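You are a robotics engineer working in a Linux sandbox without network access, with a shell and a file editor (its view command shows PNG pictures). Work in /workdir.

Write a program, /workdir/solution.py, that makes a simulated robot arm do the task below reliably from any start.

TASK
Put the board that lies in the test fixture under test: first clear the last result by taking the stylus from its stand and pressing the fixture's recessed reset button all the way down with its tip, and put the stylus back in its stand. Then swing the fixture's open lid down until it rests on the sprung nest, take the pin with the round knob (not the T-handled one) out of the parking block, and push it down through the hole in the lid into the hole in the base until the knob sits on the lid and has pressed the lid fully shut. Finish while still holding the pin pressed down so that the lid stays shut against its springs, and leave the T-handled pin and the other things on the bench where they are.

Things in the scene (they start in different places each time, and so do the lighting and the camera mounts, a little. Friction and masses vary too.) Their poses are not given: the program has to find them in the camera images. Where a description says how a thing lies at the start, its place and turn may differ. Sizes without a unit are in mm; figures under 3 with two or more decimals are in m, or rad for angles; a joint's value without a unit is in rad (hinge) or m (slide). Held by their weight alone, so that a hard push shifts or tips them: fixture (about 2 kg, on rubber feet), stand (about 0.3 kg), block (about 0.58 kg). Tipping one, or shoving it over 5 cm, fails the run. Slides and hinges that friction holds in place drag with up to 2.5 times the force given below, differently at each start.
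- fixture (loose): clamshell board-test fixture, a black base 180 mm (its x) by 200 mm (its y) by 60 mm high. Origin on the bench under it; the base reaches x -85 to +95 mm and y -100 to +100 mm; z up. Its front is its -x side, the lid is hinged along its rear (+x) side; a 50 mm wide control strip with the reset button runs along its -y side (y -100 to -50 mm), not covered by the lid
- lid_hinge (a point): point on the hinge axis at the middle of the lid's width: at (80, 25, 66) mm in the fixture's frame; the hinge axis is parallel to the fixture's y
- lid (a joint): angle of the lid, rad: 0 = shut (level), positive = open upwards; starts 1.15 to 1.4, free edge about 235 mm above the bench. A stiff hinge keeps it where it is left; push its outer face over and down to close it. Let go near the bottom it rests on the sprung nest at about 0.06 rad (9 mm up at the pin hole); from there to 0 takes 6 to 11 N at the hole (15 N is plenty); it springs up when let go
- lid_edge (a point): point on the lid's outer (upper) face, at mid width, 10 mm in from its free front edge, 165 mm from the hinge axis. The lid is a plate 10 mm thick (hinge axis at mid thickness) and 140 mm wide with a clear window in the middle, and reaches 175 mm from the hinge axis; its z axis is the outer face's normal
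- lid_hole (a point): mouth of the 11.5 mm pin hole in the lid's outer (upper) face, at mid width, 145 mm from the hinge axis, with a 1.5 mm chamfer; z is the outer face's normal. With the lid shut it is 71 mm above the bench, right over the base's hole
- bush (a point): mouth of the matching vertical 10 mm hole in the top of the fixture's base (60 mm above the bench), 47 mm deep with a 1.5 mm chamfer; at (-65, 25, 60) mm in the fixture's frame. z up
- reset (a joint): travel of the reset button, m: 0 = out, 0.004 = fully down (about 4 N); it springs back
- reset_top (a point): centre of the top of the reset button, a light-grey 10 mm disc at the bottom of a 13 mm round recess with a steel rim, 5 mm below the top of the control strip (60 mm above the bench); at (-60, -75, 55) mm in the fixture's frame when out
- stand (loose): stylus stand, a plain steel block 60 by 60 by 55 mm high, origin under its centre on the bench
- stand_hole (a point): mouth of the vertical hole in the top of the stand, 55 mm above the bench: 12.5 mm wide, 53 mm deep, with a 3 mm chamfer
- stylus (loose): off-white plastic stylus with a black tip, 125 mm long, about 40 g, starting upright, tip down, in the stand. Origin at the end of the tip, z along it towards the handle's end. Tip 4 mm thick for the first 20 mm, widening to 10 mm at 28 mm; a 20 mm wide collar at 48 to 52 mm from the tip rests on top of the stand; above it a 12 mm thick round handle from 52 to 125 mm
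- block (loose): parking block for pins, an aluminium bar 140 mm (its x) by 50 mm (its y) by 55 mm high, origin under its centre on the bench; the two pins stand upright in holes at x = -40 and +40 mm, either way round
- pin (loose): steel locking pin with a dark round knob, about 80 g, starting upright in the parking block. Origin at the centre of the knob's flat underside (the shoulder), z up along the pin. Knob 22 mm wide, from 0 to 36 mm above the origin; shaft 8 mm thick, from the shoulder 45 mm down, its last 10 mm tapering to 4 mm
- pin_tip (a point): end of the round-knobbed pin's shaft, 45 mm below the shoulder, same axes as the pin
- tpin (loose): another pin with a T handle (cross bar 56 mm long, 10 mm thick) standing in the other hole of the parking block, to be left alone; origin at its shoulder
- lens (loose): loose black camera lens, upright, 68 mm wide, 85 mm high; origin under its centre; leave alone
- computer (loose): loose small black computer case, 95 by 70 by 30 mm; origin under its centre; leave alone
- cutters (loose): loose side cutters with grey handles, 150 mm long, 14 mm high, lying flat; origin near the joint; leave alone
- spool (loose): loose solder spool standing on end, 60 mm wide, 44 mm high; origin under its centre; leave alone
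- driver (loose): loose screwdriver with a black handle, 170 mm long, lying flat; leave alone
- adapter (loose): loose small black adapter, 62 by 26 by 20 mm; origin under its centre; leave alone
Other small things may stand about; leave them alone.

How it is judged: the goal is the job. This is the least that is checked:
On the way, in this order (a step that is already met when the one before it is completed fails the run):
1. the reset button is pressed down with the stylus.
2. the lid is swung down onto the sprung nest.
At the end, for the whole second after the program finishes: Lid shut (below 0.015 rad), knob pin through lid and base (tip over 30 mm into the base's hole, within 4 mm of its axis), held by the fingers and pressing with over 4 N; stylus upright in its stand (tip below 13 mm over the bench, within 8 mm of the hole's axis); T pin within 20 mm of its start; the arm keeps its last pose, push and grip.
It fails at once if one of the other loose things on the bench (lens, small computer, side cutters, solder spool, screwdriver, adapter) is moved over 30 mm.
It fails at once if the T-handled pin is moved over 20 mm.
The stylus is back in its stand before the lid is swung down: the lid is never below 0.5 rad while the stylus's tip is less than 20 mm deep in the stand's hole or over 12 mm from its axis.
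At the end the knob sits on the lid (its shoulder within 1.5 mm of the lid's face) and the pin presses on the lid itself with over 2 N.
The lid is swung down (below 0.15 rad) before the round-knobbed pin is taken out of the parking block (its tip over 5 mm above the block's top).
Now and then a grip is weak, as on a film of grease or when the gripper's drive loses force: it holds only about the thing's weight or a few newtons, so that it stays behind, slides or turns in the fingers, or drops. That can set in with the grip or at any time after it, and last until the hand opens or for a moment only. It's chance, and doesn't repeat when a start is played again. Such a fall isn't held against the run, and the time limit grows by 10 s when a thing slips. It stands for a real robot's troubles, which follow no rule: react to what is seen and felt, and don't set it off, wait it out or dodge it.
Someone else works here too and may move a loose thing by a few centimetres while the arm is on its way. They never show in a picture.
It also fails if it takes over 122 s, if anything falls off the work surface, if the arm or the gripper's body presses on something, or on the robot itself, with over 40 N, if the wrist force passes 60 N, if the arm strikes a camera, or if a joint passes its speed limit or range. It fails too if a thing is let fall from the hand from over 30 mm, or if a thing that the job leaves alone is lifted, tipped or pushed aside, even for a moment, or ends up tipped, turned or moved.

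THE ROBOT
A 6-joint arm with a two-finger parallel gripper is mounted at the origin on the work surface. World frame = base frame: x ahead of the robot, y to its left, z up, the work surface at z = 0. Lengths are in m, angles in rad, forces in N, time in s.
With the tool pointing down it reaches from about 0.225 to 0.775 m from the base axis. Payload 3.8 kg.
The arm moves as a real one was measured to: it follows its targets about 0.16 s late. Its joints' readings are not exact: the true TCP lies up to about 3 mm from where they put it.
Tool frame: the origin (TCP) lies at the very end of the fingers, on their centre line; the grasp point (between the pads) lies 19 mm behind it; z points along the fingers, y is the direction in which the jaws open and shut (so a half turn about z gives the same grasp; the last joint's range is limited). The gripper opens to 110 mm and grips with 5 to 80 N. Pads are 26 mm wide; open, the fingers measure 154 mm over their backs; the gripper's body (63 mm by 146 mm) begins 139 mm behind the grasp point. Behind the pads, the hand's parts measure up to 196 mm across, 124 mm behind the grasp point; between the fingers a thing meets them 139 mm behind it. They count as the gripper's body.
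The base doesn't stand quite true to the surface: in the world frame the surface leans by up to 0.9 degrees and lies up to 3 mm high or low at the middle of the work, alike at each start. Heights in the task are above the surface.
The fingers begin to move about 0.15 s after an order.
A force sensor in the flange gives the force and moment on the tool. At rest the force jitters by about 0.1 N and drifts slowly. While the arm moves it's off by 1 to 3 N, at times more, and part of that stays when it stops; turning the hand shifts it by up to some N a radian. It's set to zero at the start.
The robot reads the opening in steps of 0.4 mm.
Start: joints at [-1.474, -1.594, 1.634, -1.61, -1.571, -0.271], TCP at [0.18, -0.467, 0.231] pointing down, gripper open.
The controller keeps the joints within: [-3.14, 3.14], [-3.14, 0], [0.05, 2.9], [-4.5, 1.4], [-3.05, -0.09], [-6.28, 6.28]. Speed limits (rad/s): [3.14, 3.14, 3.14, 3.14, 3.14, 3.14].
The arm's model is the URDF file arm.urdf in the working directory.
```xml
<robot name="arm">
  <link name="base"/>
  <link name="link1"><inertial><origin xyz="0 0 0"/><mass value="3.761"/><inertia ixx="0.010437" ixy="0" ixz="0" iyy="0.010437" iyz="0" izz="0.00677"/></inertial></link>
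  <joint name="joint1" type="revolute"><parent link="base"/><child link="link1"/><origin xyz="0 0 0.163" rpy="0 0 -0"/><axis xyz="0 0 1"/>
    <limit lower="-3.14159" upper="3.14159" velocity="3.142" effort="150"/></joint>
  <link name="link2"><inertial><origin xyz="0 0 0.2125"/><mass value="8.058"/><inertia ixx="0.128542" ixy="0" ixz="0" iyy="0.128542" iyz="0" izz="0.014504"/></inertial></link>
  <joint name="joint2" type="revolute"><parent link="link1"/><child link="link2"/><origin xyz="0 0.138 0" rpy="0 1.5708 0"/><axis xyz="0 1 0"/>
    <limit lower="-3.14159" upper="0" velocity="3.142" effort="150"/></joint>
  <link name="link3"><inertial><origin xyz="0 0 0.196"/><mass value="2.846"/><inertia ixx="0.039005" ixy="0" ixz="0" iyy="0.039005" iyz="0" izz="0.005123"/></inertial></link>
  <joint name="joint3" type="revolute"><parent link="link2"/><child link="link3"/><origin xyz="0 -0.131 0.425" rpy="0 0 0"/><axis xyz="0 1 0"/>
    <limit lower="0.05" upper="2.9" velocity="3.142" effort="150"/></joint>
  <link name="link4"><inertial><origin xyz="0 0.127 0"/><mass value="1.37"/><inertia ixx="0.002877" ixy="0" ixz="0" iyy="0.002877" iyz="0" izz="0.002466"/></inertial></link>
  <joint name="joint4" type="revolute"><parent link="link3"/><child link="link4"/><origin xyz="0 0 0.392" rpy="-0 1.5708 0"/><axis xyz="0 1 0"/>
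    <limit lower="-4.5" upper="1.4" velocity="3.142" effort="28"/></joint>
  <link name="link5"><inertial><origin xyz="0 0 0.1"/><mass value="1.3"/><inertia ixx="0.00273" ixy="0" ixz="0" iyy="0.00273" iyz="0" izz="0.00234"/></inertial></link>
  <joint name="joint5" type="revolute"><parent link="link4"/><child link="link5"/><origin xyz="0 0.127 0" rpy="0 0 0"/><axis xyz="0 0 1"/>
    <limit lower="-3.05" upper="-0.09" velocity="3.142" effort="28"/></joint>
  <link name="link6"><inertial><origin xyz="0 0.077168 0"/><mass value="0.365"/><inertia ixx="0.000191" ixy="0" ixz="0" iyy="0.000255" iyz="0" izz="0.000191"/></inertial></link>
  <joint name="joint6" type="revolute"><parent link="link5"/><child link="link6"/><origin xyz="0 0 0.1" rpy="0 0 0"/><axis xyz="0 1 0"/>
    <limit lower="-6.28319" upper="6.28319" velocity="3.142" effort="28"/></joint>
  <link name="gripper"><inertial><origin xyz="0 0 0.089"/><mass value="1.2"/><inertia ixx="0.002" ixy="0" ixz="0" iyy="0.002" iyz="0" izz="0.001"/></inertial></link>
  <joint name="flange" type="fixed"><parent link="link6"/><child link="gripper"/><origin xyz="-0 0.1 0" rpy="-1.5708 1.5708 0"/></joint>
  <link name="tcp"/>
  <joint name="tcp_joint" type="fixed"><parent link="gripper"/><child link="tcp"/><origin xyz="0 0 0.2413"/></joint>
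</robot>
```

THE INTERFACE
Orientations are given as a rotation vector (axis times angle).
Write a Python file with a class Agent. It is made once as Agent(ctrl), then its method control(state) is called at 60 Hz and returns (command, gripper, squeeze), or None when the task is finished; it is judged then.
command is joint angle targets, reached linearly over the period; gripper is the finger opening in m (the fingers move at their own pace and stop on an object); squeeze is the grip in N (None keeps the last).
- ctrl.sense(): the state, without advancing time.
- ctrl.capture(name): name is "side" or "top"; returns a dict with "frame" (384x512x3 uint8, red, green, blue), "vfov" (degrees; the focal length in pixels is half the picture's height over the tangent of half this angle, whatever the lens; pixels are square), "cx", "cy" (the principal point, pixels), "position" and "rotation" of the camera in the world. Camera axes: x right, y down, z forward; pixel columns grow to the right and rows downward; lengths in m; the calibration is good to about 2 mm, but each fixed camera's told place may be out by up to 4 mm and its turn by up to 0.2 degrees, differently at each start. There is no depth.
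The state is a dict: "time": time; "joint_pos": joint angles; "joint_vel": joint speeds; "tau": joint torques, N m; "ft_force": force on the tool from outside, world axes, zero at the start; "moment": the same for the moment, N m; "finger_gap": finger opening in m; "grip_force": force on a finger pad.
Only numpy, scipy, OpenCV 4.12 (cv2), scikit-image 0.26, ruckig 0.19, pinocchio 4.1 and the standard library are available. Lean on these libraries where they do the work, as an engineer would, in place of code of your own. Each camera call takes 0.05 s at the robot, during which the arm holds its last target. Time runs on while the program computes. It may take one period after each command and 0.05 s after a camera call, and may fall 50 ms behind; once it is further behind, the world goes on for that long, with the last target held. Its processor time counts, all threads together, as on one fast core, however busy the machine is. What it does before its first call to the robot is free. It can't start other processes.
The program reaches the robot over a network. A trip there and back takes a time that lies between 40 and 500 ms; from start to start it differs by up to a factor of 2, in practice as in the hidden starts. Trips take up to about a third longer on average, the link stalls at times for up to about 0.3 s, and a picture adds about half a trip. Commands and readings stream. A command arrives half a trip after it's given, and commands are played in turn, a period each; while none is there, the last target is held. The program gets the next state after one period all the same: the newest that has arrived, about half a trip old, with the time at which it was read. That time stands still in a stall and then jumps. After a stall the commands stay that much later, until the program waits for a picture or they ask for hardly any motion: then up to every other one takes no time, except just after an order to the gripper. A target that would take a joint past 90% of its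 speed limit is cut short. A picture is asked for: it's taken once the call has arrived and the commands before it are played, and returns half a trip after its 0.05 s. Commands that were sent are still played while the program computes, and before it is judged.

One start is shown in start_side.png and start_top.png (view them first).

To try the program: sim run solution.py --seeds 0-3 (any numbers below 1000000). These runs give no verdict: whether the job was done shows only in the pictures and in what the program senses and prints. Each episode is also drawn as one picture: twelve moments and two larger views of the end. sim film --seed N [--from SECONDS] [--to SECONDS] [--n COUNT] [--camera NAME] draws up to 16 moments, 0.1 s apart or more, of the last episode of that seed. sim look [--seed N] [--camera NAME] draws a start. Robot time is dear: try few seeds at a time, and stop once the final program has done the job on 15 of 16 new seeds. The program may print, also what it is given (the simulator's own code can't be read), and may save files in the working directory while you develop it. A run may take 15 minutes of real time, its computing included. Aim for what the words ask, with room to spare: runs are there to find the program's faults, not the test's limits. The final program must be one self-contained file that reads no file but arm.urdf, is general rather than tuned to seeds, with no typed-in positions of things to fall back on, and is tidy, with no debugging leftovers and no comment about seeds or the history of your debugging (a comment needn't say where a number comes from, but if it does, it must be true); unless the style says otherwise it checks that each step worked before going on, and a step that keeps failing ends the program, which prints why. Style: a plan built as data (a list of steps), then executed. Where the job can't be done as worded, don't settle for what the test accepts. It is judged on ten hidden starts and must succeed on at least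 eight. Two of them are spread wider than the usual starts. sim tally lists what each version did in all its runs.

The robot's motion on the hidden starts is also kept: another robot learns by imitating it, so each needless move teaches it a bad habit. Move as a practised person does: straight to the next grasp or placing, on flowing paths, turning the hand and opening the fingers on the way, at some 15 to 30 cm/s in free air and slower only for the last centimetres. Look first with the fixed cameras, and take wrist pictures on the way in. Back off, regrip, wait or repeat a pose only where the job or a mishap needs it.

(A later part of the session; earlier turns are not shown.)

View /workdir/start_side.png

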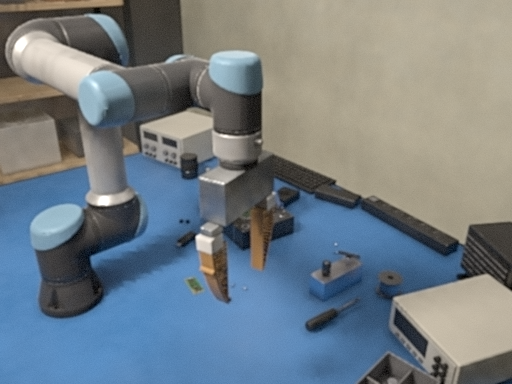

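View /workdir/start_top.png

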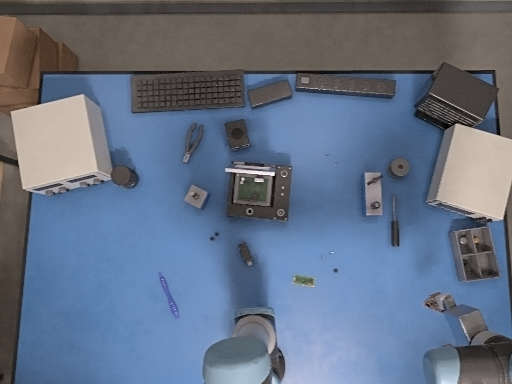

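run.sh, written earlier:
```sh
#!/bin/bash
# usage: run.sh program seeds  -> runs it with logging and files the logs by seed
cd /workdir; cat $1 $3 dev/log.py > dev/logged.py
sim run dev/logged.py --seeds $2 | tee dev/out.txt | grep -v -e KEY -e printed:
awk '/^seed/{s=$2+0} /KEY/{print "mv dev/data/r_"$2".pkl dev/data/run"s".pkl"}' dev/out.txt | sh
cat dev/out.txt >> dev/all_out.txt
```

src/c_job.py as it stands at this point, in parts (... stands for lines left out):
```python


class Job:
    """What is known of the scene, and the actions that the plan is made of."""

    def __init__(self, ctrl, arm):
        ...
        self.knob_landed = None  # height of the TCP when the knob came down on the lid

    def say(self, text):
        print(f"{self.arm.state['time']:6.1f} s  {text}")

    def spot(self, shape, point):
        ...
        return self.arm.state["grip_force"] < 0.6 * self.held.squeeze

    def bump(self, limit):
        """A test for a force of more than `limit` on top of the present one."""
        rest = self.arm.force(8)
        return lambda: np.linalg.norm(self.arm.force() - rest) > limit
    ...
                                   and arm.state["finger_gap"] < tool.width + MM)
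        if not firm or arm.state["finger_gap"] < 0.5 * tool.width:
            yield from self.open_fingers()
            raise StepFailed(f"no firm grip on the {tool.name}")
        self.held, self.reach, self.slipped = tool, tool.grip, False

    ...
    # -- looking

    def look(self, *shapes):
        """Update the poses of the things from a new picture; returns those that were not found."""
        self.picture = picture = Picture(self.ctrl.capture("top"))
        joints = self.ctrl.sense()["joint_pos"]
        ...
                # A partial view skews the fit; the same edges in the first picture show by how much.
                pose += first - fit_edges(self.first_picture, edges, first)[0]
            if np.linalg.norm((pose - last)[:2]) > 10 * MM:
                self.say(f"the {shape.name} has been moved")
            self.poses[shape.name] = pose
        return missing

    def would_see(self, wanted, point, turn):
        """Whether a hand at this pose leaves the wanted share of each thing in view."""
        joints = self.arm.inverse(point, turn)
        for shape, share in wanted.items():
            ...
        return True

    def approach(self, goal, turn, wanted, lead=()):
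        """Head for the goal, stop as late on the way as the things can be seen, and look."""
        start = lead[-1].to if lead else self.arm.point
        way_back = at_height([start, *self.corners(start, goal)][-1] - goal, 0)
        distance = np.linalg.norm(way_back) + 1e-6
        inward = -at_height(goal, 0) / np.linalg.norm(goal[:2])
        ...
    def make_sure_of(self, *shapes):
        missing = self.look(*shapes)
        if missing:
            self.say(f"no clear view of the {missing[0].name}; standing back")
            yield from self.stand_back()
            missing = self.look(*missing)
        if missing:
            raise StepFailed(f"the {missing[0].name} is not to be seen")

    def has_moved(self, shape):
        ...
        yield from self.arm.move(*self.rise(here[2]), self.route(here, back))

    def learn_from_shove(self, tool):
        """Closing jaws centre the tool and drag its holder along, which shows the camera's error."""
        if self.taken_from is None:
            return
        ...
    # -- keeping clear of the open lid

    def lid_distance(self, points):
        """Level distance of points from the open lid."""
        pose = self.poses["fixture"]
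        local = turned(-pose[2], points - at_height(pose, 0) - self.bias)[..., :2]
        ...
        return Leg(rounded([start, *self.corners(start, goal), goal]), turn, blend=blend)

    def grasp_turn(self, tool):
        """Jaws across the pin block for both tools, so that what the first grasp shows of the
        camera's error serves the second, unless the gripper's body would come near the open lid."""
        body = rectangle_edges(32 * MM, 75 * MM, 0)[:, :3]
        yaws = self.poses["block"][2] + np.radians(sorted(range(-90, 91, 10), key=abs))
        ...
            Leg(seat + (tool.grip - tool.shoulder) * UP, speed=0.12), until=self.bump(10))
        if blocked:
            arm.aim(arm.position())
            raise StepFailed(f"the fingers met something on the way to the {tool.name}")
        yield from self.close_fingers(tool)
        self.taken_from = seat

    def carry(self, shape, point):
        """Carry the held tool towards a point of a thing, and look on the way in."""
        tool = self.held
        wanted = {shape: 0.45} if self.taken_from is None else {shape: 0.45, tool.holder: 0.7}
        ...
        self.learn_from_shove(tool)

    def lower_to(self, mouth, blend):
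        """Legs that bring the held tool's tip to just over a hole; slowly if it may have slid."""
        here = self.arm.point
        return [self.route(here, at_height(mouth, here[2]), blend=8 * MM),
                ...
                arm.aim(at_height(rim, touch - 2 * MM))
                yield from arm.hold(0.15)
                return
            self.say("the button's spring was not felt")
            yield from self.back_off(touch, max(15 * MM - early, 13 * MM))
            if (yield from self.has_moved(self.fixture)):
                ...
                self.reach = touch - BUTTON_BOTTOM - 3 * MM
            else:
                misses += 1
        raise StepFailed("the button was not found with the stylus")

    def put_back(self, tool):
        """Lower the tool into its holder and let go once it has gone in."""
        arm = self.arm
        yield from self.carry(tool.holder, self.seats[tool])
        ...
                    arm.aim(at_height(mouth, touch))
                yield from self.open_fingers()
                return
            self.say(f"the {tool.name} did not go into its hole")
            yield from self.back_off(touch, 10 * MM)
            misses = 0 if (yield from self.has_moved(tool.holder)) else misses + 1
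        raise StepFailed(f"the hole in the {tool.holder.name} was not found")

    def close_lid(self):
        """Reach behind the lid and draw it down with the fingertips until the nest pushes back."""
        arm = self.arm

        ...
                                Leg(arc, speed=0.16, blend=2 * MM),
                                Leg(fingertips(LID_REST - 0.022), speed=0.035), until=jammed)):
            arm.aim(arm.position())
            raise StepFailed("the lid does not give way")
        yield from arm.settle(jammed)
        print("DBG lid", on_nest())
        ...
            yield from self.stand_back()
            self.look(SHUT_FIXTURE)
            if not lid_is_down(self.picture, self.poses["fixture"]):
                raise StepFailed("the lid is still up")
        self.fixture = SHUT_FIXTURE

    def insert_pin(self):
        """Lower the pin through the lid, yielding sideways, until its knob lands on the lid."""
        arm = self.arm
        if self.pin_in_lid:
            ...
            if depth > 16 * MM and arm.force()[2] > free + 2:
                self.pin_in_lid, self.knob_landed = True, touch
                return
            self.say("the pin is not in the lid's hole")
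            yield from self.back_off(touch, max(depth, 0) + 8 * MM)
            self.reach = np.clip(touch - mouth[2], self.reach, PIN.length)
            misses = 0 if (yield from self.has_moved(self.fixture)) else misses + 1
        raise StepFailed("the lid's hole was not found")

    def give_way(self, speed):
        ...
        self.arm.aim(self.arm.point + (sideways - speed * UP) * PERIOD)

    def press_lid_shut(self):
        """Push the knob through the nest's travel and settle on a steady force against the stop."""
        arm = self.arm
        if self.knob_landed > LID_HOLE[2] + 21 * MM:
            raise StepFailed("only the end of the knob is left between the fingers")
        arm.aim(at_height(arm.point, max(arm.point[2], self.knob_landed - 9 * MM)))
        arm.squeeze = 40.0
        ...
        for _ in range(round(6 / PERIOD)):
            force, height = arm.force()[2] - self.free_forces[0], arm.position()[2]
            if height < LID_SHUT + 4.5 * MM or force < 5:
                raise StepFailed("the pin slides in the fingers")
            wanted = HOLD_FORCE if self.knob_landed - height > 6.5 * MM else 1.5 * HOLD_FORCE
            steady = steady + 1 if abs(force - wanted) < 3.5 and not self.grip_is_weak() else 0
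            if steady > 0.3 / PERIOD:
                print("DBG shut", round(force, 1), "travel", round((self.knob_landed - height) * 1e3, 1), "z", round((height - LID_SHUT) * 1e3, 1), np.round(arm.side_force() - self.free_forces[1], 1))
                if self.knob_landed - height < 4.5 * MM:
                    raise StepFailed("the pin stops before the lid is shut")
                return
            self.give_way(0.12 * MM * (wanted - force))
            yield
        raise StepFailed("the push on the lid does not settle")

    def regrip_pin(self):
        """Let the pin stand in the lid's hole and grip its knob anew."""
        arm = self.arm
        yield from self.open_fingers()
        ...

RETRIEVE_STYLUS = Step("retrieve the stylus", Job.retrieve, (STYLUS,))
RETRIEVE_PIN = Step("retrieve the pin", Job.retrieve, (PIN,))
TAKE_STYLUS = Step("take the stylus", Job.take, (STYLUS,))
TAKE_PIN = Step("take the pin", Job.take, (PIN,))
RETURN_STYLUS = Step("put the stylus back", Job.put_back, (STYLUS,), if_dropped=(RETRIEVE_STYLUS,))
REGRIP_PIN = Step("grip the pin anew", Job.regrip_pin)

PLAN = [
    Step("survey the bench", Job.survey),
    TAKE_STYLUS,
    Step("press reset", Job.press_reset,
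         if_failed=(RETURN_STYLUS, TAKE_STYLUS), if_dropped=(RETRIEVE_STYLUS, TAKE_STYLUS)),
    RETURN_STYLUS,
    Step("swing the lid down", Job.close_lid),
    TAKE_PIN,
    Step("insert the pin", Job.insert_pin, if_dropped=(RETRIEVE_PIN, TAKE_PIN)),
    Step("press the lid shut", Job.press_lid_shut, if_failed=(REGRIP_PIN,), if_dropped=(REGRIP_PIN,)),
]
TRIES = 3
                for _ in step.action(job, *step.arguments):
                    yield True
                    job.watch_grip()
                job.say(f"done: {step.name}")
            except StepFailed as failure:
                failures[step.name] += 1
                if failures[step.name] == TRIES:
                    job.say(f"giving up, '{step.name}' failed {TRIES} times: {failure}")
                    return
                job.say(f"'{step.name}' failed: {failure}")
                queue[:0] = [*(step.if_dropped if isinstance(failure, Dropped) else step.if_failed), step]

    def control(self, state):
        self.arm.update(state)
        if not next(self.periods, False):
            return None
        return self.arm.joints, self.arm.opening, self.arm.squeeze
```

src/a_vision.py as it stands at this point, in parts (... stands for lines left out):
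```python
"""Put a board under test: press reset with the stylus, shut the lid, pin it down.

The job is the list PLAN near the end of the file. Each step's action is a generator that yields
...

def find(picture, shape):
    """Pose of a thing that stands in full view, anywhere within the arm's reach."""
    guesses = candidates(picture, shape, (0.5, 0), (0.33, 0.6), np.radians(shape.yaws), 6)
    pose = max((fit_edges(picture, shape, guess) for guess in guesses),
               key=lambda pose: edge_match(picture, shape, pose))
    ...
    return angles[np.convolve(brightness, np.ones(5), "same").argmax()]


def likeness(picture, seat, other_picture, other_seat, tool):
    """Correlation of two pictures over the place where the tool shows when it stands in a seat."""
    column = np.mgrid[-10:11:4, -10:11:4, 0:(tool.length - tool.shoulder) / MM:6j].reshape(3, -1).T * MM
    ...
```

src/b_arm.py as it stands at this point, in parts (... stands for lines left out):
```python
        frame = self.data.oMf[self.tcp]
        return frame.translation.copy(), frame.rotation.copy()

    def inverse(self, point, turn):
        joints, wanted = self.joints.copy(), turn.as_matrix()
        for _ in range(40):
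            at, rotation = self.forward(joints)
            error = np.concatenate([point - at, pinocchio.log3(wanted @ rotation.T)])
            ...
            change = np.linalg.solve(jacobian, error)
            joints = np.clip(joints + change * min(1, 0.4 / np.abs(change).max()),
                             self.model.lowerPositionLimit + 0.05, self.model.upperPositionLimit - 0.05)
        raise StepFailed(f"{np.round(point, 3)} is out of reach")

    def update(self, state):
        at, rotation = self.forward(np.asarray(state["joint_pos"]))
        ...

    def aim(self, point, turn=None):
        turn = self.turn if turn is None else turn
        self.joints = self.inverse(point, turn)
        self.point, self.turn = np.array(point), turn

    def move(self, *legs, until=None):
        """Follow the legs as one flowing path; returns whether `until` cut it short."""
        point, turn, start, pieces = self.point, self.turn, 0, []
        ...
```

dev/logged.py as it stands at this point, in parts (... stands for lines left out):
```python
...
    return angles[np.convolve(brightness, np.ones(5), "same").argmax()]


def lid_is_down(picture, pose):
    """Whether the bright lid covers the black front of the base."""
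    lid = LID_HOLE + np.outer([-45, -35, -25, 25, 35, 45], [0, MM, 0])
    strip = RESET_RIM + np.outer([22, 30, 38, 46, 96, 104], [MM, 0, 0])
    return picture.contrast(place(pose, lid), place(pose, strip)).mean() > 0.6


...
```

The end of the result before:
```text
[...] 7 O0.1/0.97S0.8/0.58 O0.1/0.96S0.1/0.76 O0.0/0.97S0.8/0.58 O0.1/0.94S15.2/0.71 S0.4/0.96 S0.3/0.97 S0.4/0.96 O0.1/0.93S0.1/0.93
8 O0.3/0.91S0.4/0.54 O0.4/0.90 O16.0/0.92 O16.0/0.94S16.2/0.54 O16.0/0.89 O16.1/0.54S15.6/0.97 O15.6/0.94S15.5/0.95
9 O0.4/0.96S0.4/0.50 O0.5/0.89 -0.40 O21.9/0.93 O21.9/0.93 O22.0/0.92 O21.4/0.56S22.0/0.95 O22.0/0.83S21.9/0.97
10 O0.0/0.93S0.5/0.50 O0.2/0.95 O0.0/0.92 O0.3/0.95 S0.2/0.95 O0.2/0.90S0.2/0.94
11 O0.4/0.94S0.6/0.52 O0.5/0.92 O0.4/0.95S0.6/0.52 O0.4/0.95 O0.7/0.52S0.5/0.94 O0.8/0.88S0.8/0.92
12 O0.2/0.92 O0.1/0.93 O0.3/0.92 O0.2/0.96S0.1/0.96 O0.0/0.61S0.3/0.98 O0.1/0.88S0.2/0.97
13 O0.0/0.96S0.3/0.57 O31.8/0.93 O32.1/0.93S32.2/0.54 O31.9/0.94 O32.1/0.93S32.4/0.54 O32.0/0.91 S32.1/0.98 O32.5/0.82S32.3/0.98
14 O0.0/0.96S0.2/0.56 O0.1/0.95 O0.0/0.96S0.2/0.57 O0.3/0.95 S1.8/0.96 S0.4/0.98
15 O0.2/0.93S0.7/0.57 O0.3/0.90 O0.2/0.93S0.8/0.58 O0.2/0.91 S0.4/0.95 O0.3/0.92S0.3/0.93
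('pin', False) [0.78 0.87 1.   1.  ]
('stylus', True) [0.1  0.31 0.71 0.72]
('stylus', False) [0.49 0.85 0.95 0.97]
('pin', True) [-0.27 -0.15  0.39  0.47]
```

```bash
cd /workdir; sed -i 's/np.radians(shape.yaws), 6)/np.radians(shape.yaws), 3)/' src/a_vision.py
cat >> src/a_vision.py <<'E'


def find_fallen(picture, earlier, tool, in_view):
    return None
E
cat > src/c_job.py <<'E'


# ---------------------------------------------------------------- the job

OPENING = 46 * MM
FIRM_SQUEEZE = 40.0
HOLD_FORCE = 20.0
MAX_REACH = 0.775
SEARCH = np.array([(0, 0), (0, 6), (0, -6), (5, 3), (-5, -3), (5, -3), (-5, 3)]) @ np.eye(2, 3) * MM


class Job:
    """What is known of the scene, and the actions that the plan is made of."""

    def __init__(self, ctrl, arm):
        self.ctrl, self.arm = ctrl, arm
        self.first_picture = self.picture = None
        self.first_poses, self.poses = {}, {}
        self.fixture, self.lid_angle = OPEN_FIXTURE, None
        self.seats = {STYLUS: HOLDER_HEIGHT * UP}
        self.bias = np.zeros(3)  # where the arm has to go, less where the camera sees the spot
        self.held = None
        self.reach = None  # how far the held tool's tip is below the TCP
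        self.slipped = False  # whether the reach is in doubt
        self.taken_from = None  # the seat that the tool was gripped in, until it is seen again
        self.left_behind = False  # whether the tool stayed in that seat
        self.free_force = self.free_side_force = None  # readings with the tool touching nothing
        self.knob_landed = None  # height of the TCP when the knob came down on the lid

    def say(self, text):
        print(f"{self.arm.state['time']:6.1f} s  {text}")

    def spot(self, shape, point):
        return place(self.poses[shape.name], point) + self.bias

    def seat(self, tool):
        return self.spot(tool.holder, self.seats[tool])

    # -- feeling and gripping

    def bump(self, limit):
        """A test for a force of more than `limit` on top of the present one."""
        rest = self.arm.force(8)
        return lambda: np.linalg.norm(self.arm.force() - rest) > limit

    def tare(self):
        self.free_force, self.free_side_force = self.arm.force(15)[2], self.arm.side_force(1)

    def support(self):
        return self.arm.force()[2] - self.free_force

    def grip_is_weak(self):
        return self.arm.state["grip_force"] < 0.7 * self.held.squeeze

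    def watch_grip(self):
        """Called each period: notices a grip that gives way or a tool that has gone."""
        arm, tool = self.arm, self.held
        if tool is None or not self.grip_is_weak() and arm.state["finger_gap"] > 0.3 * tool.width:
            return
        gone = arm.state["finger_gap"] <= 0.3 * tool.width
        if self.taken_from is not None and level_distance(arm.position(), self.taken_from) < 3 * MM:
            if gone:
                self.left_behind = arm.position()[2] - tool.length < HOLDER_HEIGHT - 5 * MM
            else:
                self.left_behind = arm.point[2] - tool.grip + tool.shoulder < HOLDER_HEIGHT + 22 * MM
        if gone or self.left_behind:
            self.held, arm.opening = None, OPENING
            raise GripLost(f"the {tool.name} slipped out of the fingers" if gone
                           else f"the grip on the {tool.name} is weak")
        if not self.slipped:
            self.slipped = True
            self.say(f"the grip on the {tool.name} gave way; it may have slid")

    def close_fingers(self, tool, squeeze):
        arm = self.arm
        arm.squeeze = squeeze
        yield from arm.hold(1.0, lambda: arm.state["finger_gap"] > tool.width + 4 * MM)
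        while arm.opening > tool.width:
            arm.opening -= 0.1 * PERIOD
            yield
        arm.opening = 0.0
        firm = yield from arm.hold(1.2, lambda: arm.state["grip_force"] > 0.8 * squeeze
                                   and arm.state["finger_gap"] < tool.width + MM)
        if not firm or arm.state["finger_gap"] < 0.4 * tool.width:
            yield from self.open_fingers()
            raise StepFailed(f"no firm grip on the {tool.name}")
        self.held, self.reach, self.slipped = tool, tool.grip, False

    def open_fingers(self):
        self.held, self.arm.opening = None, OPENING
        yield from self.arm.hold(0.2)

    # -- looking

    def look(self, *shapes):
        """Update the poses of the things from a new picture; returns those that were not found."""
        self.picture = Picture(self.ctrl.capture("top"))
        missing = []
        for shape in shapes:
            last, first = self.poses[shape.name], self.first_poses[shape.name]
            found = find_again(self.picture, shape, last, self.in_view)
            if found is None:
                missing.append(shape)
                continue
            pose, visible = found
            print("DBG look", shape.name, np.round((pose - last) * 1e3, 1), round(visible.mean(), 2), round(edge_match(self.picture, shape, pose, visible), 2))
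            if shape is not SHUT_FIXTURE and level_distance(pose, first) < 10 * MM:
                # A partial view skews the fit; the same edges in the first picture show by how much.
                pose += first - fit_edges(self.first_picture, shape, first, visible)
            if level_distance(pose, last) > 10 * MM:
                self.say(f"the {shape.name} has been moved")
            self.poses[shape.name] = pose
        return missing

    def in_view(self, points, joints=None):
        return self.arm.in_view(self.picture.position, points, self.arm.joints if joints is None else joints)

    def make_sure_of(self, *shapes):
        missing = self.look(*shapes)
        if missing:
            self.say(f"no clear view of the {missing[0].name}; standing back")
            yield from self.stand_back(0.14)
            missing = self.look(*missing)
        if missing:
            raise StepFailed(f"the {missing[0].name} is not to be seen")

    def has_moved(self, shape, point):
        before = self.spot(shape, point)
        yield from self.make_sure_of(shape)
        return level_distance(self.spot(shape, point), before) > 3 * MM

    def would_see(self, wanted, point, turn):
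        """Whether a hand at this pose leaves the wanted share of each thing in view."""
        joints = self.arm.inverse(point, turn)
        if joints is None:
            return False
        views = {shape: self.in_view(place(self.poses[shape.name], shape.edges[:, :3]), joints) for shape in wanted}
        return all(view.mean() >= wanted[shape] and fixes_pose(shape, view, 1.3) for shape, view in views.items())

    def approach(self, goal, turn, wanted, lead, sink_to=None):
        """Head for the goal, stop as late on the way as the things can be seen, and look.

        If they can be seen from the goal itself, the hand first goes on down to `sink_to`."""
        start = lead[-1].to if lead else self.arm.point
        way_back = at_height([start, *self.corners(start, goal)][-1] - goal, 0)
        distance = np.linalg.norm(way_back) + 1e-6
        inward = -at_height(goal, 0) / level_distance(goal)
        offsets = [way_back * back / distance + aside * inward
                   for back in np.arange(0, min(distance, 0.25), 0.02) for aside in np.arange(0, 0.13, 0.02)]
        offsets.sort(key=lambda offset: 2 * np.linalg.norm(offset) + np.linalg.norm(way_back - offset))
        stops = [at_height(goal + o, sink_to if sink_to and np.linalg.norm(o) < 25 * MM else goal[2]) for o in offsets]
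        stop = next((s for s in stops if self.keeps_clear(s, goal) and self.would_see(wanted, s, turn)), goal)
        print("DBG stop", np.round((stop - goal) * 1e3))
        yield from self.arm.move(*lead, self.route(start, at_height(stop, goal[2]), turn, 25 * MM),
                                 Leg(stop, speed=0.15))
        yield from self.make_sure_of(*wanted)

    def stand_back(self, distance):
        """Draw the hand up and towards the base, out of the top camera's way."""
        here = at_height(self.arm.point, max(self.arm.point[2], STYLUS.carry_height))
        radius = level_distance(here)
        back = at_height(here * max(radius - distance, 0.3) / radius, here[2])
        yield from self.arm.move(*self.rise(here[2]), self.route(here, back))

    def learn_from_shove(self, tool):
        """Closing jaws centre the tool and drag its holder along, which shows the camera's error."""
        shove, self.taken_from = self.seat(tool) - self.taken_from, None
        jaw = self.arm.turn.apply([0, 1, 0])
        if np.linalg.norm(shove) < 11 * MM:
            along = shove @ jaw
            error = along + np.sign(along) * np.interp(abs(along), [0.2 * MM, 0.8 * MM], [0, HOLE_PLAY])
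            # The fixture stands between stand and block, so the two measurements are averaged.
            self.bias -= jaw * error * (0.5 if tool is PIN else 1.0)
        print("DBG shove", np.round(shove[:2] * 1e3, 1), "bias", np.round(self.bias[:2] * 1e3, 1))

    # -- paths that keep clear of the open lid

    def lid_distance(self, points):
        """Level distance of points from the open lid."""
        local = unplace(self.poses["fixture"], points - self.bias)[..., :2]
        low = [lid_point(self.lid_angle, LID_LENGTH, -2 * LID_HALF_THICKNESS)[0], HINGE[1] - LID_HALF_WIDTH]
        high = HINGE[:2] + [LID_HALF_THICKNESS, LID_HALF_WIDTH]
        return np.linalg.norm(local - np.clip(local, low, high), axis=-1)

    def keeps_clear(self, point, *ends):
        """Whether fingers at the point are well away from the lid, or no nearer than at the ends."""
        over = LID_TOP + 20 * MM
        if self.fixture is SHUT_FIXTURE or point[2] > over:
            return True
        room = [self.lid_distance(end) - 5 * MM for end in ends if end[2] <= over]
        return self.lid_distance(point) > min([55 * MM if self.held else 70 * MM, *room])

    def corners(self, start, goal):
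        """Points to pass so as to miss the lid: round its front with a tool, else over it."""
        def blocked(a, b):
            return [p for p in np.linspace(a, b, 40) if not self.keeps_clear(p, start, goal)]

        in_the_way = blocked(start, goal)
        if not in_the_way:
            return []
        if not self.held:
            return [at_height(p, LID_TOP + 35 * MM) for p in (in_the_way[0], in_the_way[-1])]
        sides = [self.spot(self.fixture, [-50 * MM, HINGE[1] + side, goal[2]]) for side in (-0.13, 0.13)]
        return [min(sides, key=lambda corner: len(blocked(start, corner) + blocked(corner, goal)))]

    def route(self, start, goal, turn=None, blend=0.0):
        return Leg(rounded([start, *self.corners(start, goal), goal]), turn, blend=blend)

    def rise(self, height, blend=25 * MM):
        """The legs, if any, that lift the hand before it travels; slower at first with a tool."""
        here = self.arm.point
        legs = [Leg(here + 25 * MM * UP, speed=0.1, blend=8 * MM)] if self.held and here[2] < height - 0.09 else []
        return legs + [Leg(at_height(here, height), speed=0.22, blend=blend)] if here[2] < height - 5 * MM else []

    def grasp_turn(self, tool):
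        """Jaws across the pin block for both tools, so that what the first grasp shows of the
        camera's error serves the second, unless the gripper's body would come near the open lid."""
        yaws = self.poses["block"][2] + np.radians(sorted(range(-90, 91, 10), key=abs))
        if self.fixture is SHUT_FIXTURE:
            return self.arm.pointing_down(yaws[0])
        body = rectangle_edges(-32, 32, 75, 0)[:, :3]
        room = [min(self.lid_distance(self.seat(tool) + turned(yaw, body)).min(), 25 * MM) for yaw in yaws]
        return self.arm.pointing_down(yaws[np.argmax(room)])

    # -- bringing a held tool's tip into a hole

    def carry(self, shape, point):
        """Carry the held tool towards a point of a thing, and look on the way in."""
        arm, tool, mouth = self.arm, self.held, self.spot(shape, point)
        wanted = {shape: 0.35} if self.taken_from is None else {shape: 0.35, tool.holder: 0.6}
        self.tare()
        free_force = self.free_force
        yield from self.approach(at_height(mouth, tool.carry_height), arm.turn, wanted, self.rise(tool.carry_height),
                                 sink_to=None if self.slipped else mouth[2] + self.reach + 15 * MM)
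        if self.taken_from is not None:
            self.learn_from_shove(tool)
        yield
        if arm.force(1)[2] - free_force > 5:
            self.say(f"the {tool.name} has slid down in the fingers")
            self.reach = arm.point[2] - mouth[2]
            yield from self.back_off(arm.point[2], 15 * MM)

    def lower_to(self, mouth, blend):
        """Legs that bring the held tool's tip to just over a hole; slowly if it may have slid."""
        here = self.arm.point
        return [self.route(here, at_height(mouth, here[2]), blend=3 * MM),
                Leg(mouth + (self.reach + 4 * MM) * UP, speed=0.03 if self.slipped else 0.12, blend=blend)]

    def back_off(self, touch, lift):
        self.arm.aim(at_height(self.arm.point, touch))
        yield from self.arm.move(Leg(self.arm.point + lift * UP, speed=0.1))
        yield from self.arm.settle()

    def give_way(self, height, softness):
        """Aim at this height for one period, yielding to sideways forces (m/s per N)."""
        sideways = np.clip(softness * (self.arm.side_force() - self.free_side_force), -3 * MM, 3 * MM)
        self.arm.aim(at_height(self.arm.point + sideways * PERIOD, height))

    # -- the steps

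    def survey(self):
        self.first_picture = self.picture = Picture(self.ctrl.capture("top"))
        self.first_poses = {shape.name: find(self.picture, shape) for shape in (OPEN_FIXTURE, STAND, BLOCK)}
        self.poses = dict(self.first_poses)
        self.seats[PIN] = max(PIN_SEATS, key=lambda seat: knob_evidence(self.picture, self.spot(BLOCK, seat)))
        self.lid_angle = open_lid_angle(self.picture, self.poses["fixture"])
        print("DBG", {k: np.round(v, 3).tolist() for k, v in self.poses.items()}, self.lid_angle)
        yield

    def take(self, tool):
        """Grip the tool where it stands in its holder."""
        arm, legs = self.arm, []
        arm.opening = OPENING
        if not self.left_behind:
            hover = HOLDER_HEIGHT + tool.length - tool.shoulder + 22 * MM
            yield from self.approach(at_height(self.seat(tool), hover), self.grasp_turn(tool),
                                     {tool.holder: 0.4}, self.rise(hover, 12 * MM))
            legs = [self.route(arm.point, at_height(self.seat(tool), hover), self.grasp_turn(tool), 10 * MM)]
        seat, self.left_behind = self.seat(tool), False
        if (yield from arm.move(*legs, Leg(seat + (tool.grip - tool.shoulder) * UP, speed=0.12), until=self.bump(12))):
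            arm.aim(arm.position())
            raise StepFailed(f"the fingers met something on the way to the {tool.name}")
        yield from self.close_fingers(tool, tool.squeeze)
        self.taken_from = seat

    def press_reset(self):
        """Lower the stylus to a stop; the button is told by its depth and its spring before the stop."""
        arm = self.arm

        def stopped():
            return self.support() > 7.5

        yield from self.carry(self.fixture, RESET_RIM)
        misses = 0
        for _ in SEARCH:
            rim = self.spot(self.fixture, RESET_RIM) + arm.turn.apply(SEARCH[misses])
            deepest = at_height(rim, BUTTON_BOTTOM + STYLUS.shoulder - 4 * MM)
            self.tare()
            yield from arm.move(*self.lower_to(rim, 0.3 * MM),
                                Leg(rim + (self.reach - 6 * MM) * UP, speed=0.012, blend=0.2 * MM),
                                Leg(deepest, speed=0.007), until=stopped)
            yield from arm.settle(stopped)
            touch, spring = arm.position()[2], arm.force_before_stop()
            early = touch - self.reach - BUTTON_BOTTOM
            print("DBG press", round(early * 1e3, 1), round(spring, 2))
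            if stopped() and early < 12 * MM and spring > (0.7 if early < 3 * MM and not misses else 1.3):
                self.reach, self.slipped = max(touch - BUTTON_BOTTOM, STYLUS.shoulder + 5 * MM), False
                arm.aim(at_height(rim, touch - 2 * MM))
                yield from arm.hold(0.15)
                return
            self.say("the button's spring was not felt")
            yield from self.back_off(touch, max(15 * MM - early, 13 * MM))
            if (yield from self.has_moved(self.fixture, RESET_RIM)):
                misses = 0
            elif early > 11 * MM:
                self.reach = touch - BUTTON_BOTTOM - 3 * MM
            else:
                misses += 1
        raise StepFailed("the button was not found with the stylus")

    def put_back(self, tool):
        """Lower the tool into its holder and let go once it has gone in."""
        arm = self.arm

        def stopped():
            return self.support() > 5

        if self.held is None:
            return
        yield from self.carry(tool.holder, self.seats[tool])
        misses = 0
        for _ in SEARCH:
            mouth = self.seat(tool) + turned(self.poses["block"][2] + np.pi / 2, SEARCH[misses])
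            seated = mouth + (self.reach - tool.shoulder + MM) * UP
            self.tare()
            yield from arm.move(*self.lower_to(mouth, MM),
                                Leg(mouth + (self.reach - 8 * MM) * UP, speed=0.008 if self.slipped else 0.022,
                                    blend=0.3 * MM),
                                Leg(seated + 6 * MM * UP, speed=0.03 if self.slipped else 0.05, blend=MM),
                                Leg(seated, speed=0.008 if self.slipped else 0.025), until=stopped)
            yield from arm.settle(stopped)
            touch = arm.position()[2]
            print("DBG put", round(self.support(), 1), round((touch - seated[2]) * 1e3, 1))
            if touch - seated[2] < tool.shoulder - 12 * MM:
                if stopped():
                    arm.aim(at_height(mouth, touch))
                yield from self.open_fingers()
                return
            self.say(f"the {tool.name} did not go into its hole")
            yield from self.back_off(touch, 10 * MM)
            misses = 0 if (yield from self.has_moved(tool.holder, self.seats[tool])) else misses + 1
        raise StepFailed(f"the hole in the {tool.holder.name} was not found")

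    def close_lid(self):
        """Reach behind the lid and draw it down with the fingertips until the nest pushes back."""
        arm, hover = self.arm, LID_TOP + 25 * MM

        def fingertips(angle, above=0.0):
            return self.spot(self.fixture, lid_point(angle, 155 * MM, above) + [11 * MM, 0, 0])

        def behind_lid(height):
            spots = [fingertips(self.lid_angle, gap * MM) for gap in (30, 25, 20, 15, 10)]
            return at_height(next((s for s in spots if level_distance(s) < MAX_REACH), spots[-1]), height)

        yield from self.approach(behind_lid(hover), arm.pointing_down(self.poses["fixture"][2]),
                                 {self.fixture: 0.35}, self.rise(hover, blend=0.1))
        arc = [fingertips(angle) for angle in np.linspace(self.lid_angle, 0.14, 30)]
        jammed = self.bump(25)
        self.tare()
        if (yield from arm.move(Leg(behind_lid(hover), arm.pointing_down(self.poses["fixture"][2]), blend=15 * MM),
                                Leg(behind_lid(arc[0][2]), speed=0.15, blend=15 * MM),
                                Leg(arc, speed=0.16, blend=2 * MM),
                                Leg(fingertips(LID_REST - 0.022), speed=0.035), until=jammed)):
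            arm.aim(arm.position())
            raise StepFailed("the lid does not give way")
        yield from arm.settle(jammed)
        print("DBG lid", round(self.support(), 1))
        if self.support() < 4.5:
            yield from self.stand_back(0.14)
            self.look(SHUT_FIXTURE)
            if not lid_is_down(self.picture, self.poses["fixture"]):
                raise StepFailed("the lid is still up")
        self.fixture = SHUT_FIXTURE

    def insert_pin(self):
        """Lower the pin through the lid, yielding sideways, until its knob lands on the lid."""
        arm = self.arm

        def stopped():
            return self.support() > 4.5

        yield from self.carry(self.fixture, LID_HOLE)
        misses = 0
        for _ in SEARCH:
            mouth = self.spot(self.fixture, LID_HOLE) + arm.turn.apply(SEARCH[misses])
            lowest = LID_SHUT + self.reach - PIN.shoulder
            self.tare()
            yield from arm.move(*self.lower_to(mouth, 0), until=stopped)
            for _ in range(round(5 / PERIOD)):
                if stopped() or arm.position()[2] < lowest + MM:
                    break
                if arm.position()[2] - self.reach > mouth[2] + 3 * MM and not self.slipped:
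                    self.free_side_force = arm.side_force()
                speed = 0.02 if arm.point[2] > lowest + 8 * MM else 0.012
                self.give_way(max(arm.point[2] - speed * PERIOD, lowest), 0.35 * MM)
                yield
            touch = arm.last_height_free(self.free_force + 3.5)
            depth = mouth[2] + self.reach - touch
            print("DBG pin", round((PIN.shoulder - depth) * 1e3, 1), np.round((arm.point - mouth)[:2] * 1e3, 1), np.round(arm.side_force() - self.free_side_force, 1)[:2])
            if depth > 16 * MM and (stopped() or not (yield from self.has_moved(self.fixture, LID_HOLE))):
                self.knob_landed = touch
                return
            self.say("the pin is not in the lid's hole")
            yield from self.back_off(touch, max(depth, 0) + 8 * MM)
            self.reach = np.clip(touch - mouth[2], self.reach, PIN.length)
            misses = 0 if (yield from self.has_moved(self.fixture, LID_HOLE)) else misses + 1
        raise StepFailed("the lid's hole was not found")

    def press_lid_shut(self):
        """Push the knob through the nest's travel and settle on a steady force against the stop.

        The arm is a spring, so the force is set by how far the target leads the measured height."""
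        arm, lead, steady = self.arm, 1.3 * MM, 0
        if self.knob_landed > LID_HOLE[2] + 21 * MM:
            raise StepFailed("only the end of the knob is left between the fingers")
        arm.squeeze = FIRM_SQUEEZE
        nearly_shut = self.knob_landed - 7.5 * MM
        for _ in range(round(1.5 / PERIOD)):
            if arm.position()[2] < nearly_shut + lead or self.support() > 0.8 * HOLD_FORCE:
                break
            self.give_way(max(arm.point[2] - 0.012 * PERIOD, nearly_shut), 0.1 * MM)
            yield
        for _ in range(round(6 / PERIOD)):
            force, height = self.support(), arm.position()[2]
            if height < LID_SHUT + 4.5 * MM or force < 4:
                raise StepFailed("the pin slides in the fingers")
            at_rest = arm.recent(20)[2] - height < 0.08 * MM
            steady = steady + 1 if at_rest and -3 < force - HOLD_FORCE < 6 and not self.grip_is_weak() else 0
            if steady > 0.15 / PERIOD:
                print("DBG shut", round(force, 1), "travel", round((self.knob_landed - height) * 1e3, 1), "z", round((height - LID_SHUT) * 1e3, 1), np.round(arm.side_force() - self.free_side_force, 1)[:2], round(lead * 1e3, 2))
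                if self.knob_landed - height < 3.5 * MM:
                    raise StepFailed("the pin stops before the lid is shut")
                return
            lead = np.clip(lead + 0.04 * MM * (HOLD_FORCE - force) * PERIOD, 0.5 * MM, 3 * MM)
            self.give_way(arm.point[2] + 0.3 * (height - lead - arm.point[2]), 0.05 * MM)
            yield
        raise StepFailed("the push on the lid does not settle")

    def regrip_pin(self):
        """Let the pin stand in the lid's hole and grip its knob anew."""
        arm = self.arm
        yield from self.open_fingers()
        yield from arm.move(Leg(at_height(arm.point, LID_HOLE[2] + PIN.grip - PIN.shoulder - 2 * MM), speed=0.05))
        yield from arm.hold(0.6)
        self.tare()
        self.knob_landed = arm.point[2]
        yield from self.close_fingers(PIN, PIN.squeeze)

    def pick_up(self, tool):
        if self.left_behind:
            return
        self.taken_from = None
        yield from self.stand_back(0.4)
        yield from self.arm.hold(1)
        self.look(); self.ctrl.capture("side")
        yield from self.arm.hold(1.5)
        self.look()
        raise SystemExit


# ---------------------------------------------------------------- the plan

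@dataclass(frozen=True)
class Step:
    """An action of the Job, and the steps to take after a mishap before trying it again."""
    name: str
    action: Callable
    arguments: tuple = ()
    if_failed: tuple = ()
    if_grip_lost: tuple = ()


TAKE_STYLUS = Step("take the stylus", Job.take, (STYLUS,))
TAKE_PIN = Step("take the pin", Job.take, (PIN,))
PICK_UP_STYLUS = Step("pick up the stylus if it fell", Job.pick_up, (STYLUS,))
PICK_UP_PIN = Step("pick up the pin if it fell", Job.pick_up, (PIN,))
RETURN_STYLUS = Step("leave the stylus in its stand", Job.put_back, (STYLUS,), if_grip_lost=(PICK_UP_STYLUS,))
RETURN_PIN = Step("leave the pin in the block", Job.put_back, (PIN,), if_grip_lost=(PICK_UP_PIN,))
REGRIP_PIN = Step("grip the pin anew", Job.regrip_pin)

PLAN = [
    Step("survey the bench", Job.survey),
    TAKE_STYLUS,
    Step("press reset", Job.press_reset,
         if_failed=(RETURN_STYLUS, TAKE_STYLUS), if_grip_lost=(PICK_UP_STYLUS, RETURN_STYLUS, TAKE_STYLUS)),
    RETURN_STYLUS,
    Step("swing the lid down", Job.close_lid),
    TAKE_PIN,
    Step("insert the pin", Job.insert_pin,
         if_failed=(RETURN_PIN, TAKE_PIN), if_grip_lost=(PICK_UP_PIN, RETURN_PIN, TAKE_PIN)),
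    Step("press the lid shut", Job.press_lid_shut, if_failed=(REGRIP_PIN,), if_grip_lost=(REGRIP_PIN,)),
]
TRIES = 4


class Agent:
    def __init__(self, ctrl):
        self.arm = Arm()
        self.job = Job(ctrl, self.arm)
        self.periods = self.execute(PLAN)

    def execute(self, plan):
        job, queue, failures = self.job, list(plan), Counter()
        while queue:
            step = queue.pop(0)
            try:
                for _ in step.action(job, *step.arguments):
                    yield True
                    job.watch_grip()
                job.say(f"done: {step.name}")
            except StepFailed as failure:
                failures[step.name] += 1
                if failures[step.name] == TRIES:
                    job.say(f"giving up, '{step.name}' failed {TRIES} times: {failure}")
                    return
                job.say(f"'{step.name}' failed: {failure}")
                queue[:0] = [*(step.if_grip_lost if isinstance(failure, GripLost) else step.if_failed), step]

    def control(self, state):
        self.arm.update(state)
        if not next(self.periods, False):
            return None
        return self.arm.joints, self.arm.opening, self.arm.squeeze
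E
python3 - <<'E'
s=open('src/b_arm.py').read()
s=s.replace('''        raise StepFailed(f"{np.round(point, 3)} is out of reach")
''','''        return None
''').replace('''        self.joints = self.inverse(point, turn)
        self.point, self.turn = np.array(point), turn''','''        joints = self.inverse(point, turn)
        if joints is None:
            raise StepFailed(f"{np.round(point, 3)} is out of reach")
        self.joints, self.point, self.turn = joints, np.array(point), turn''').replace('''    def inverse(self, point, turn):
''','''    def inverse(self, point, turn):
        """Joint angles for a pose of the TCP, or None if it is out of reach."""
''')
open('src/b_arm.py','w').write(s)
s=open('src/a_vision.py').read()
s=s.replace('''def likeness(''','''def lid_is_down(picture, pose):
    return edge_match(picture, SHUT_FIXTURE, pose) > max(edge_match(picture, OPEN_FIXTURE, pose), FAIR_MATCH)


def likeness(''')
open('src/a_vision.py','w').write(s)
E
sed -i 's/        raise SystemExit/        raise StepFailed("fell")/' src/c_job.py
cat > dev/r.sh <<'E'
#!/bin/bash
cd /workdir; cat src/[abc]_*.py > dev/e.py; dev/run.sh dev/e.py $1 $2 | grep -v -e "DBG look" -e "DBG stop" -e "DBG {" | sed 's/peaks.*limit)://' | awk '/DBG/{sub(/ *DBG/,""); printf "%s;",$0; d=1; next} {if(d)print ""; d=0; print}'
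E
chmod +x dev/r.sh; dev/r.sh 5,7,9,12,13,16-22
```

```text
seed 5: ran (35.49 s, 0.62 s of it while the program computed)
   {'wrist_N': 21.72, 'joint_speed': 0.23}
 shove [-0. -0.] bias [-0.  0.]; press -0.6 2.27; put -0.2 1.3; lid 7.8; shove [ 0.1 -0.2] bias [-0.   0.2]; pin -1.1 [0. 0.] [-0.6  0.4]; shut 20.1 travel 7.4 z 9.5 [-5.9  0.7] 1.61;
seed 7: ran (42.23 s, 0.7 s of it while the program computed)
   {'wrist_N': 26.71, 'joint_speed': 0.29}
 shove [-0.4 -1.6] bias [0.3 2.8]; press -1.1 2.69; put -0.4 1.3; lid 7.2; shove [-0.1 -0.2] bias [0.3 2.9]; pin 1.3 [-0. -0.] [-0.2  0.3]; shut 24.9 travel 9.9 z 9.4 [-4.3  1.1] 1.73;
seed 9: ran (44.16 s, 0.76 s of it while the program computed)
   {'wrist_N': 23.33, 'joint_speed': 0.34}; upsets: ['fixture was moved 22 mm at 11.8 s']
       7.1 s  'press reset' failed: the grip on the stylus is weak
      11.8 s  no clear view of the fixture; standing back
      13.6 s  the fixture has been moved
 shove [1.3 4. ] bias [-1.3 -5.2]; press -0.6 2.59; put 0.8 1.2; lid 8.1; shove [-0.  -2.3] bias [-0.8 -3.5]; pin -0.8 [-0.2  0.2] [-0.9  1. ]; shut 22.0 travel 7.4 z 9.8 [-8.3  2. ] 1.48;
seed 12: ran (37.69 s, 0.67 s of it while the program computed)
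   {'wrist_N': 22.79, 'joint_speed': 0.26}
 shove [0.1 0.6] bias [-0.4 -1.3]; press -2.2 2.45; put 0.3 1.4; lid 7.3; shove [-0.1  0. ] bias [-0.4 -1.3]; pin -2.2 [-0.6  0.1] [-1.4 -0.4]; shut 21.4 travel 6.1 z 9.7 [-8.  0.] 1.28;
seed 13: ran (35.29 s, 0.68 s of it while the program computed)
   {'wrist_N': 25.16, 'joint_speed': 0.36}; upsets: ['fixture was moved 32 mm at 6.9 s']
       7.6 s  the fixture has been moved
 shove [-0.2  0.2] bias [-0.  -0.1]; press -1.5 2.52; put 0.2 1.3; lid 7.8; shove [0.5 1. ] bias [-0.7 -1. ]; pin -2.3 [ 0. -0.] [-0.5 -0.2]; shut 23.8 travel 7.0 z 8.7 [-7.9  1.9] 1.37;
seed 16: ran (39.36 s, 0.65 s of it while the program computed)
   {'wrist_N': 27.21, 'joint_speed': 0.29}; upsets: ['fixture was moved 20 mm at 8.9 s']
       9.4 s  the fixture has been moved
 shove [-0.3 -4.8] bias [0.5 6. ]; press -1.3 2.06; put 0.1 1.4; lid 6.6; shove [0.  0.8] bias [0.5 5. ]; pin 2.2 [-0.1 -0. ] [-0.5 -0.2]; shut 25.9 travel 10.2 z 10.0 [-8.5  0.1] 1.77;
seed 17: ran (37.56 s, 0.66 s of it while the program computed)
   {'wrist_N': 24.8, 'joint_speed': 0.47}
 shove [-0.  -0.1] bias [0.  0.1]; press -0.9 2.52; put 0.7 1.5; lid 6.7; shove [-0.1  0. ] bias [0.1 0.1]; pin 0.8 [-0.1 -0. ] [-0.7 -0.3]; shut 23.9 travel 8.5 z 10.2 [-7.7  1.3] 1.68;
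seed 18: ran (44.28 s, 0.7 s of it while the program computed)
   {'wrist_N': 18.64, 'joint_speed': 0.44}; upsets: ['fixture was moved 35 mm at 10.3 s']
      10.7 s  the fixture has been moved
 shove [-0.3  0.5] bias [ 0.7 -1.2]; press -1.6 2.56; put -0.2 1.3; lid 9.1;
      31.8 s  'insert the pin' failed: the grip on the pin is weak
      33.3 s  'insert the pin' failed: the grip on the pin is weak
 shove [-0.   0.3] bias [ 0.8 -1.3]; pin -2.6 [-0.  0.] [-0.4  0.3]; shut 18.6 travel 6.2 z 9.2 [-6.   0.5] 1.32;
seed 19: ran (40.78 s, 0.71 s of it while the program computed)
   {'wrist_N': 22.5, 'joint_speed': 0.26}
 shove [2.1 4.8] bias [-2.3 -6. ]; press -2.5 3.02; put 1.0 1.3; lid 7.1; shove [-0.4 -1.4] bias [-1.8 -4.8]; pin -0.8 [0.  0.1] [-0.2  0.8]; shut 20.6 travel 7.2 z 9.9 [-5.1  2.4] 1.51;
seed 20: ran (41.89 s, 0.71 s of it while the program computed)
   {'wrist_N': 30.77, 'joint_speed': 0.3}; upsets: ['fixture was moved 26 mm at 9.2 s']
      10.3 s  the fixture has been moved
 shove [-0.7 -3.9] bias [0.9 5. ]; press -1.2 2.72; put 0.5 1.2; lid 6.0; shove [0.2 0.4] bias [0.9 4.6]; pin 2.0 [-0.9 -0.9] [-1.1 -1.1]; shut 24.6 travel 9.9 z 10.1 [-4.7  0.7] 1.48;
seed 21: ran (37.14 s, 0.62 s of it while the program computed)
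   {'wrist_N': 25.68, 'joint_speed': 0.52}
 shove [-1.1  2. ] bias [ 1.7 -3. ]; press -1.9 2.99; put 0.1 1.2; lid 7.6; shove [-0.1  0.1] bias [ 1.8 -3. ]; pin -1.9 [-0.  0.] [-0.9  1.1]; shut 23.6 travel 7.2 z 8.9 [-8.4  3. ] 1.42;
seed 22: ran (40.61 s, 0.72 s of it while the program computed)
   {'wrist_N': 31.09, 'joint_speed': 0.27}
 shove [ 0. -0.] bias [0. 0.]; press -1.6 2.51; put 0.1 1.2; lid 5.7; shove [ 0.3 -2.1] bias [0.1 1.7]; pin 0.6 [-0.7 -0. ] [-1.5  0.3]; shut 24.5 travel 9.6 z 8.9 [-6.5  0.7] 1.33;
12 run
```

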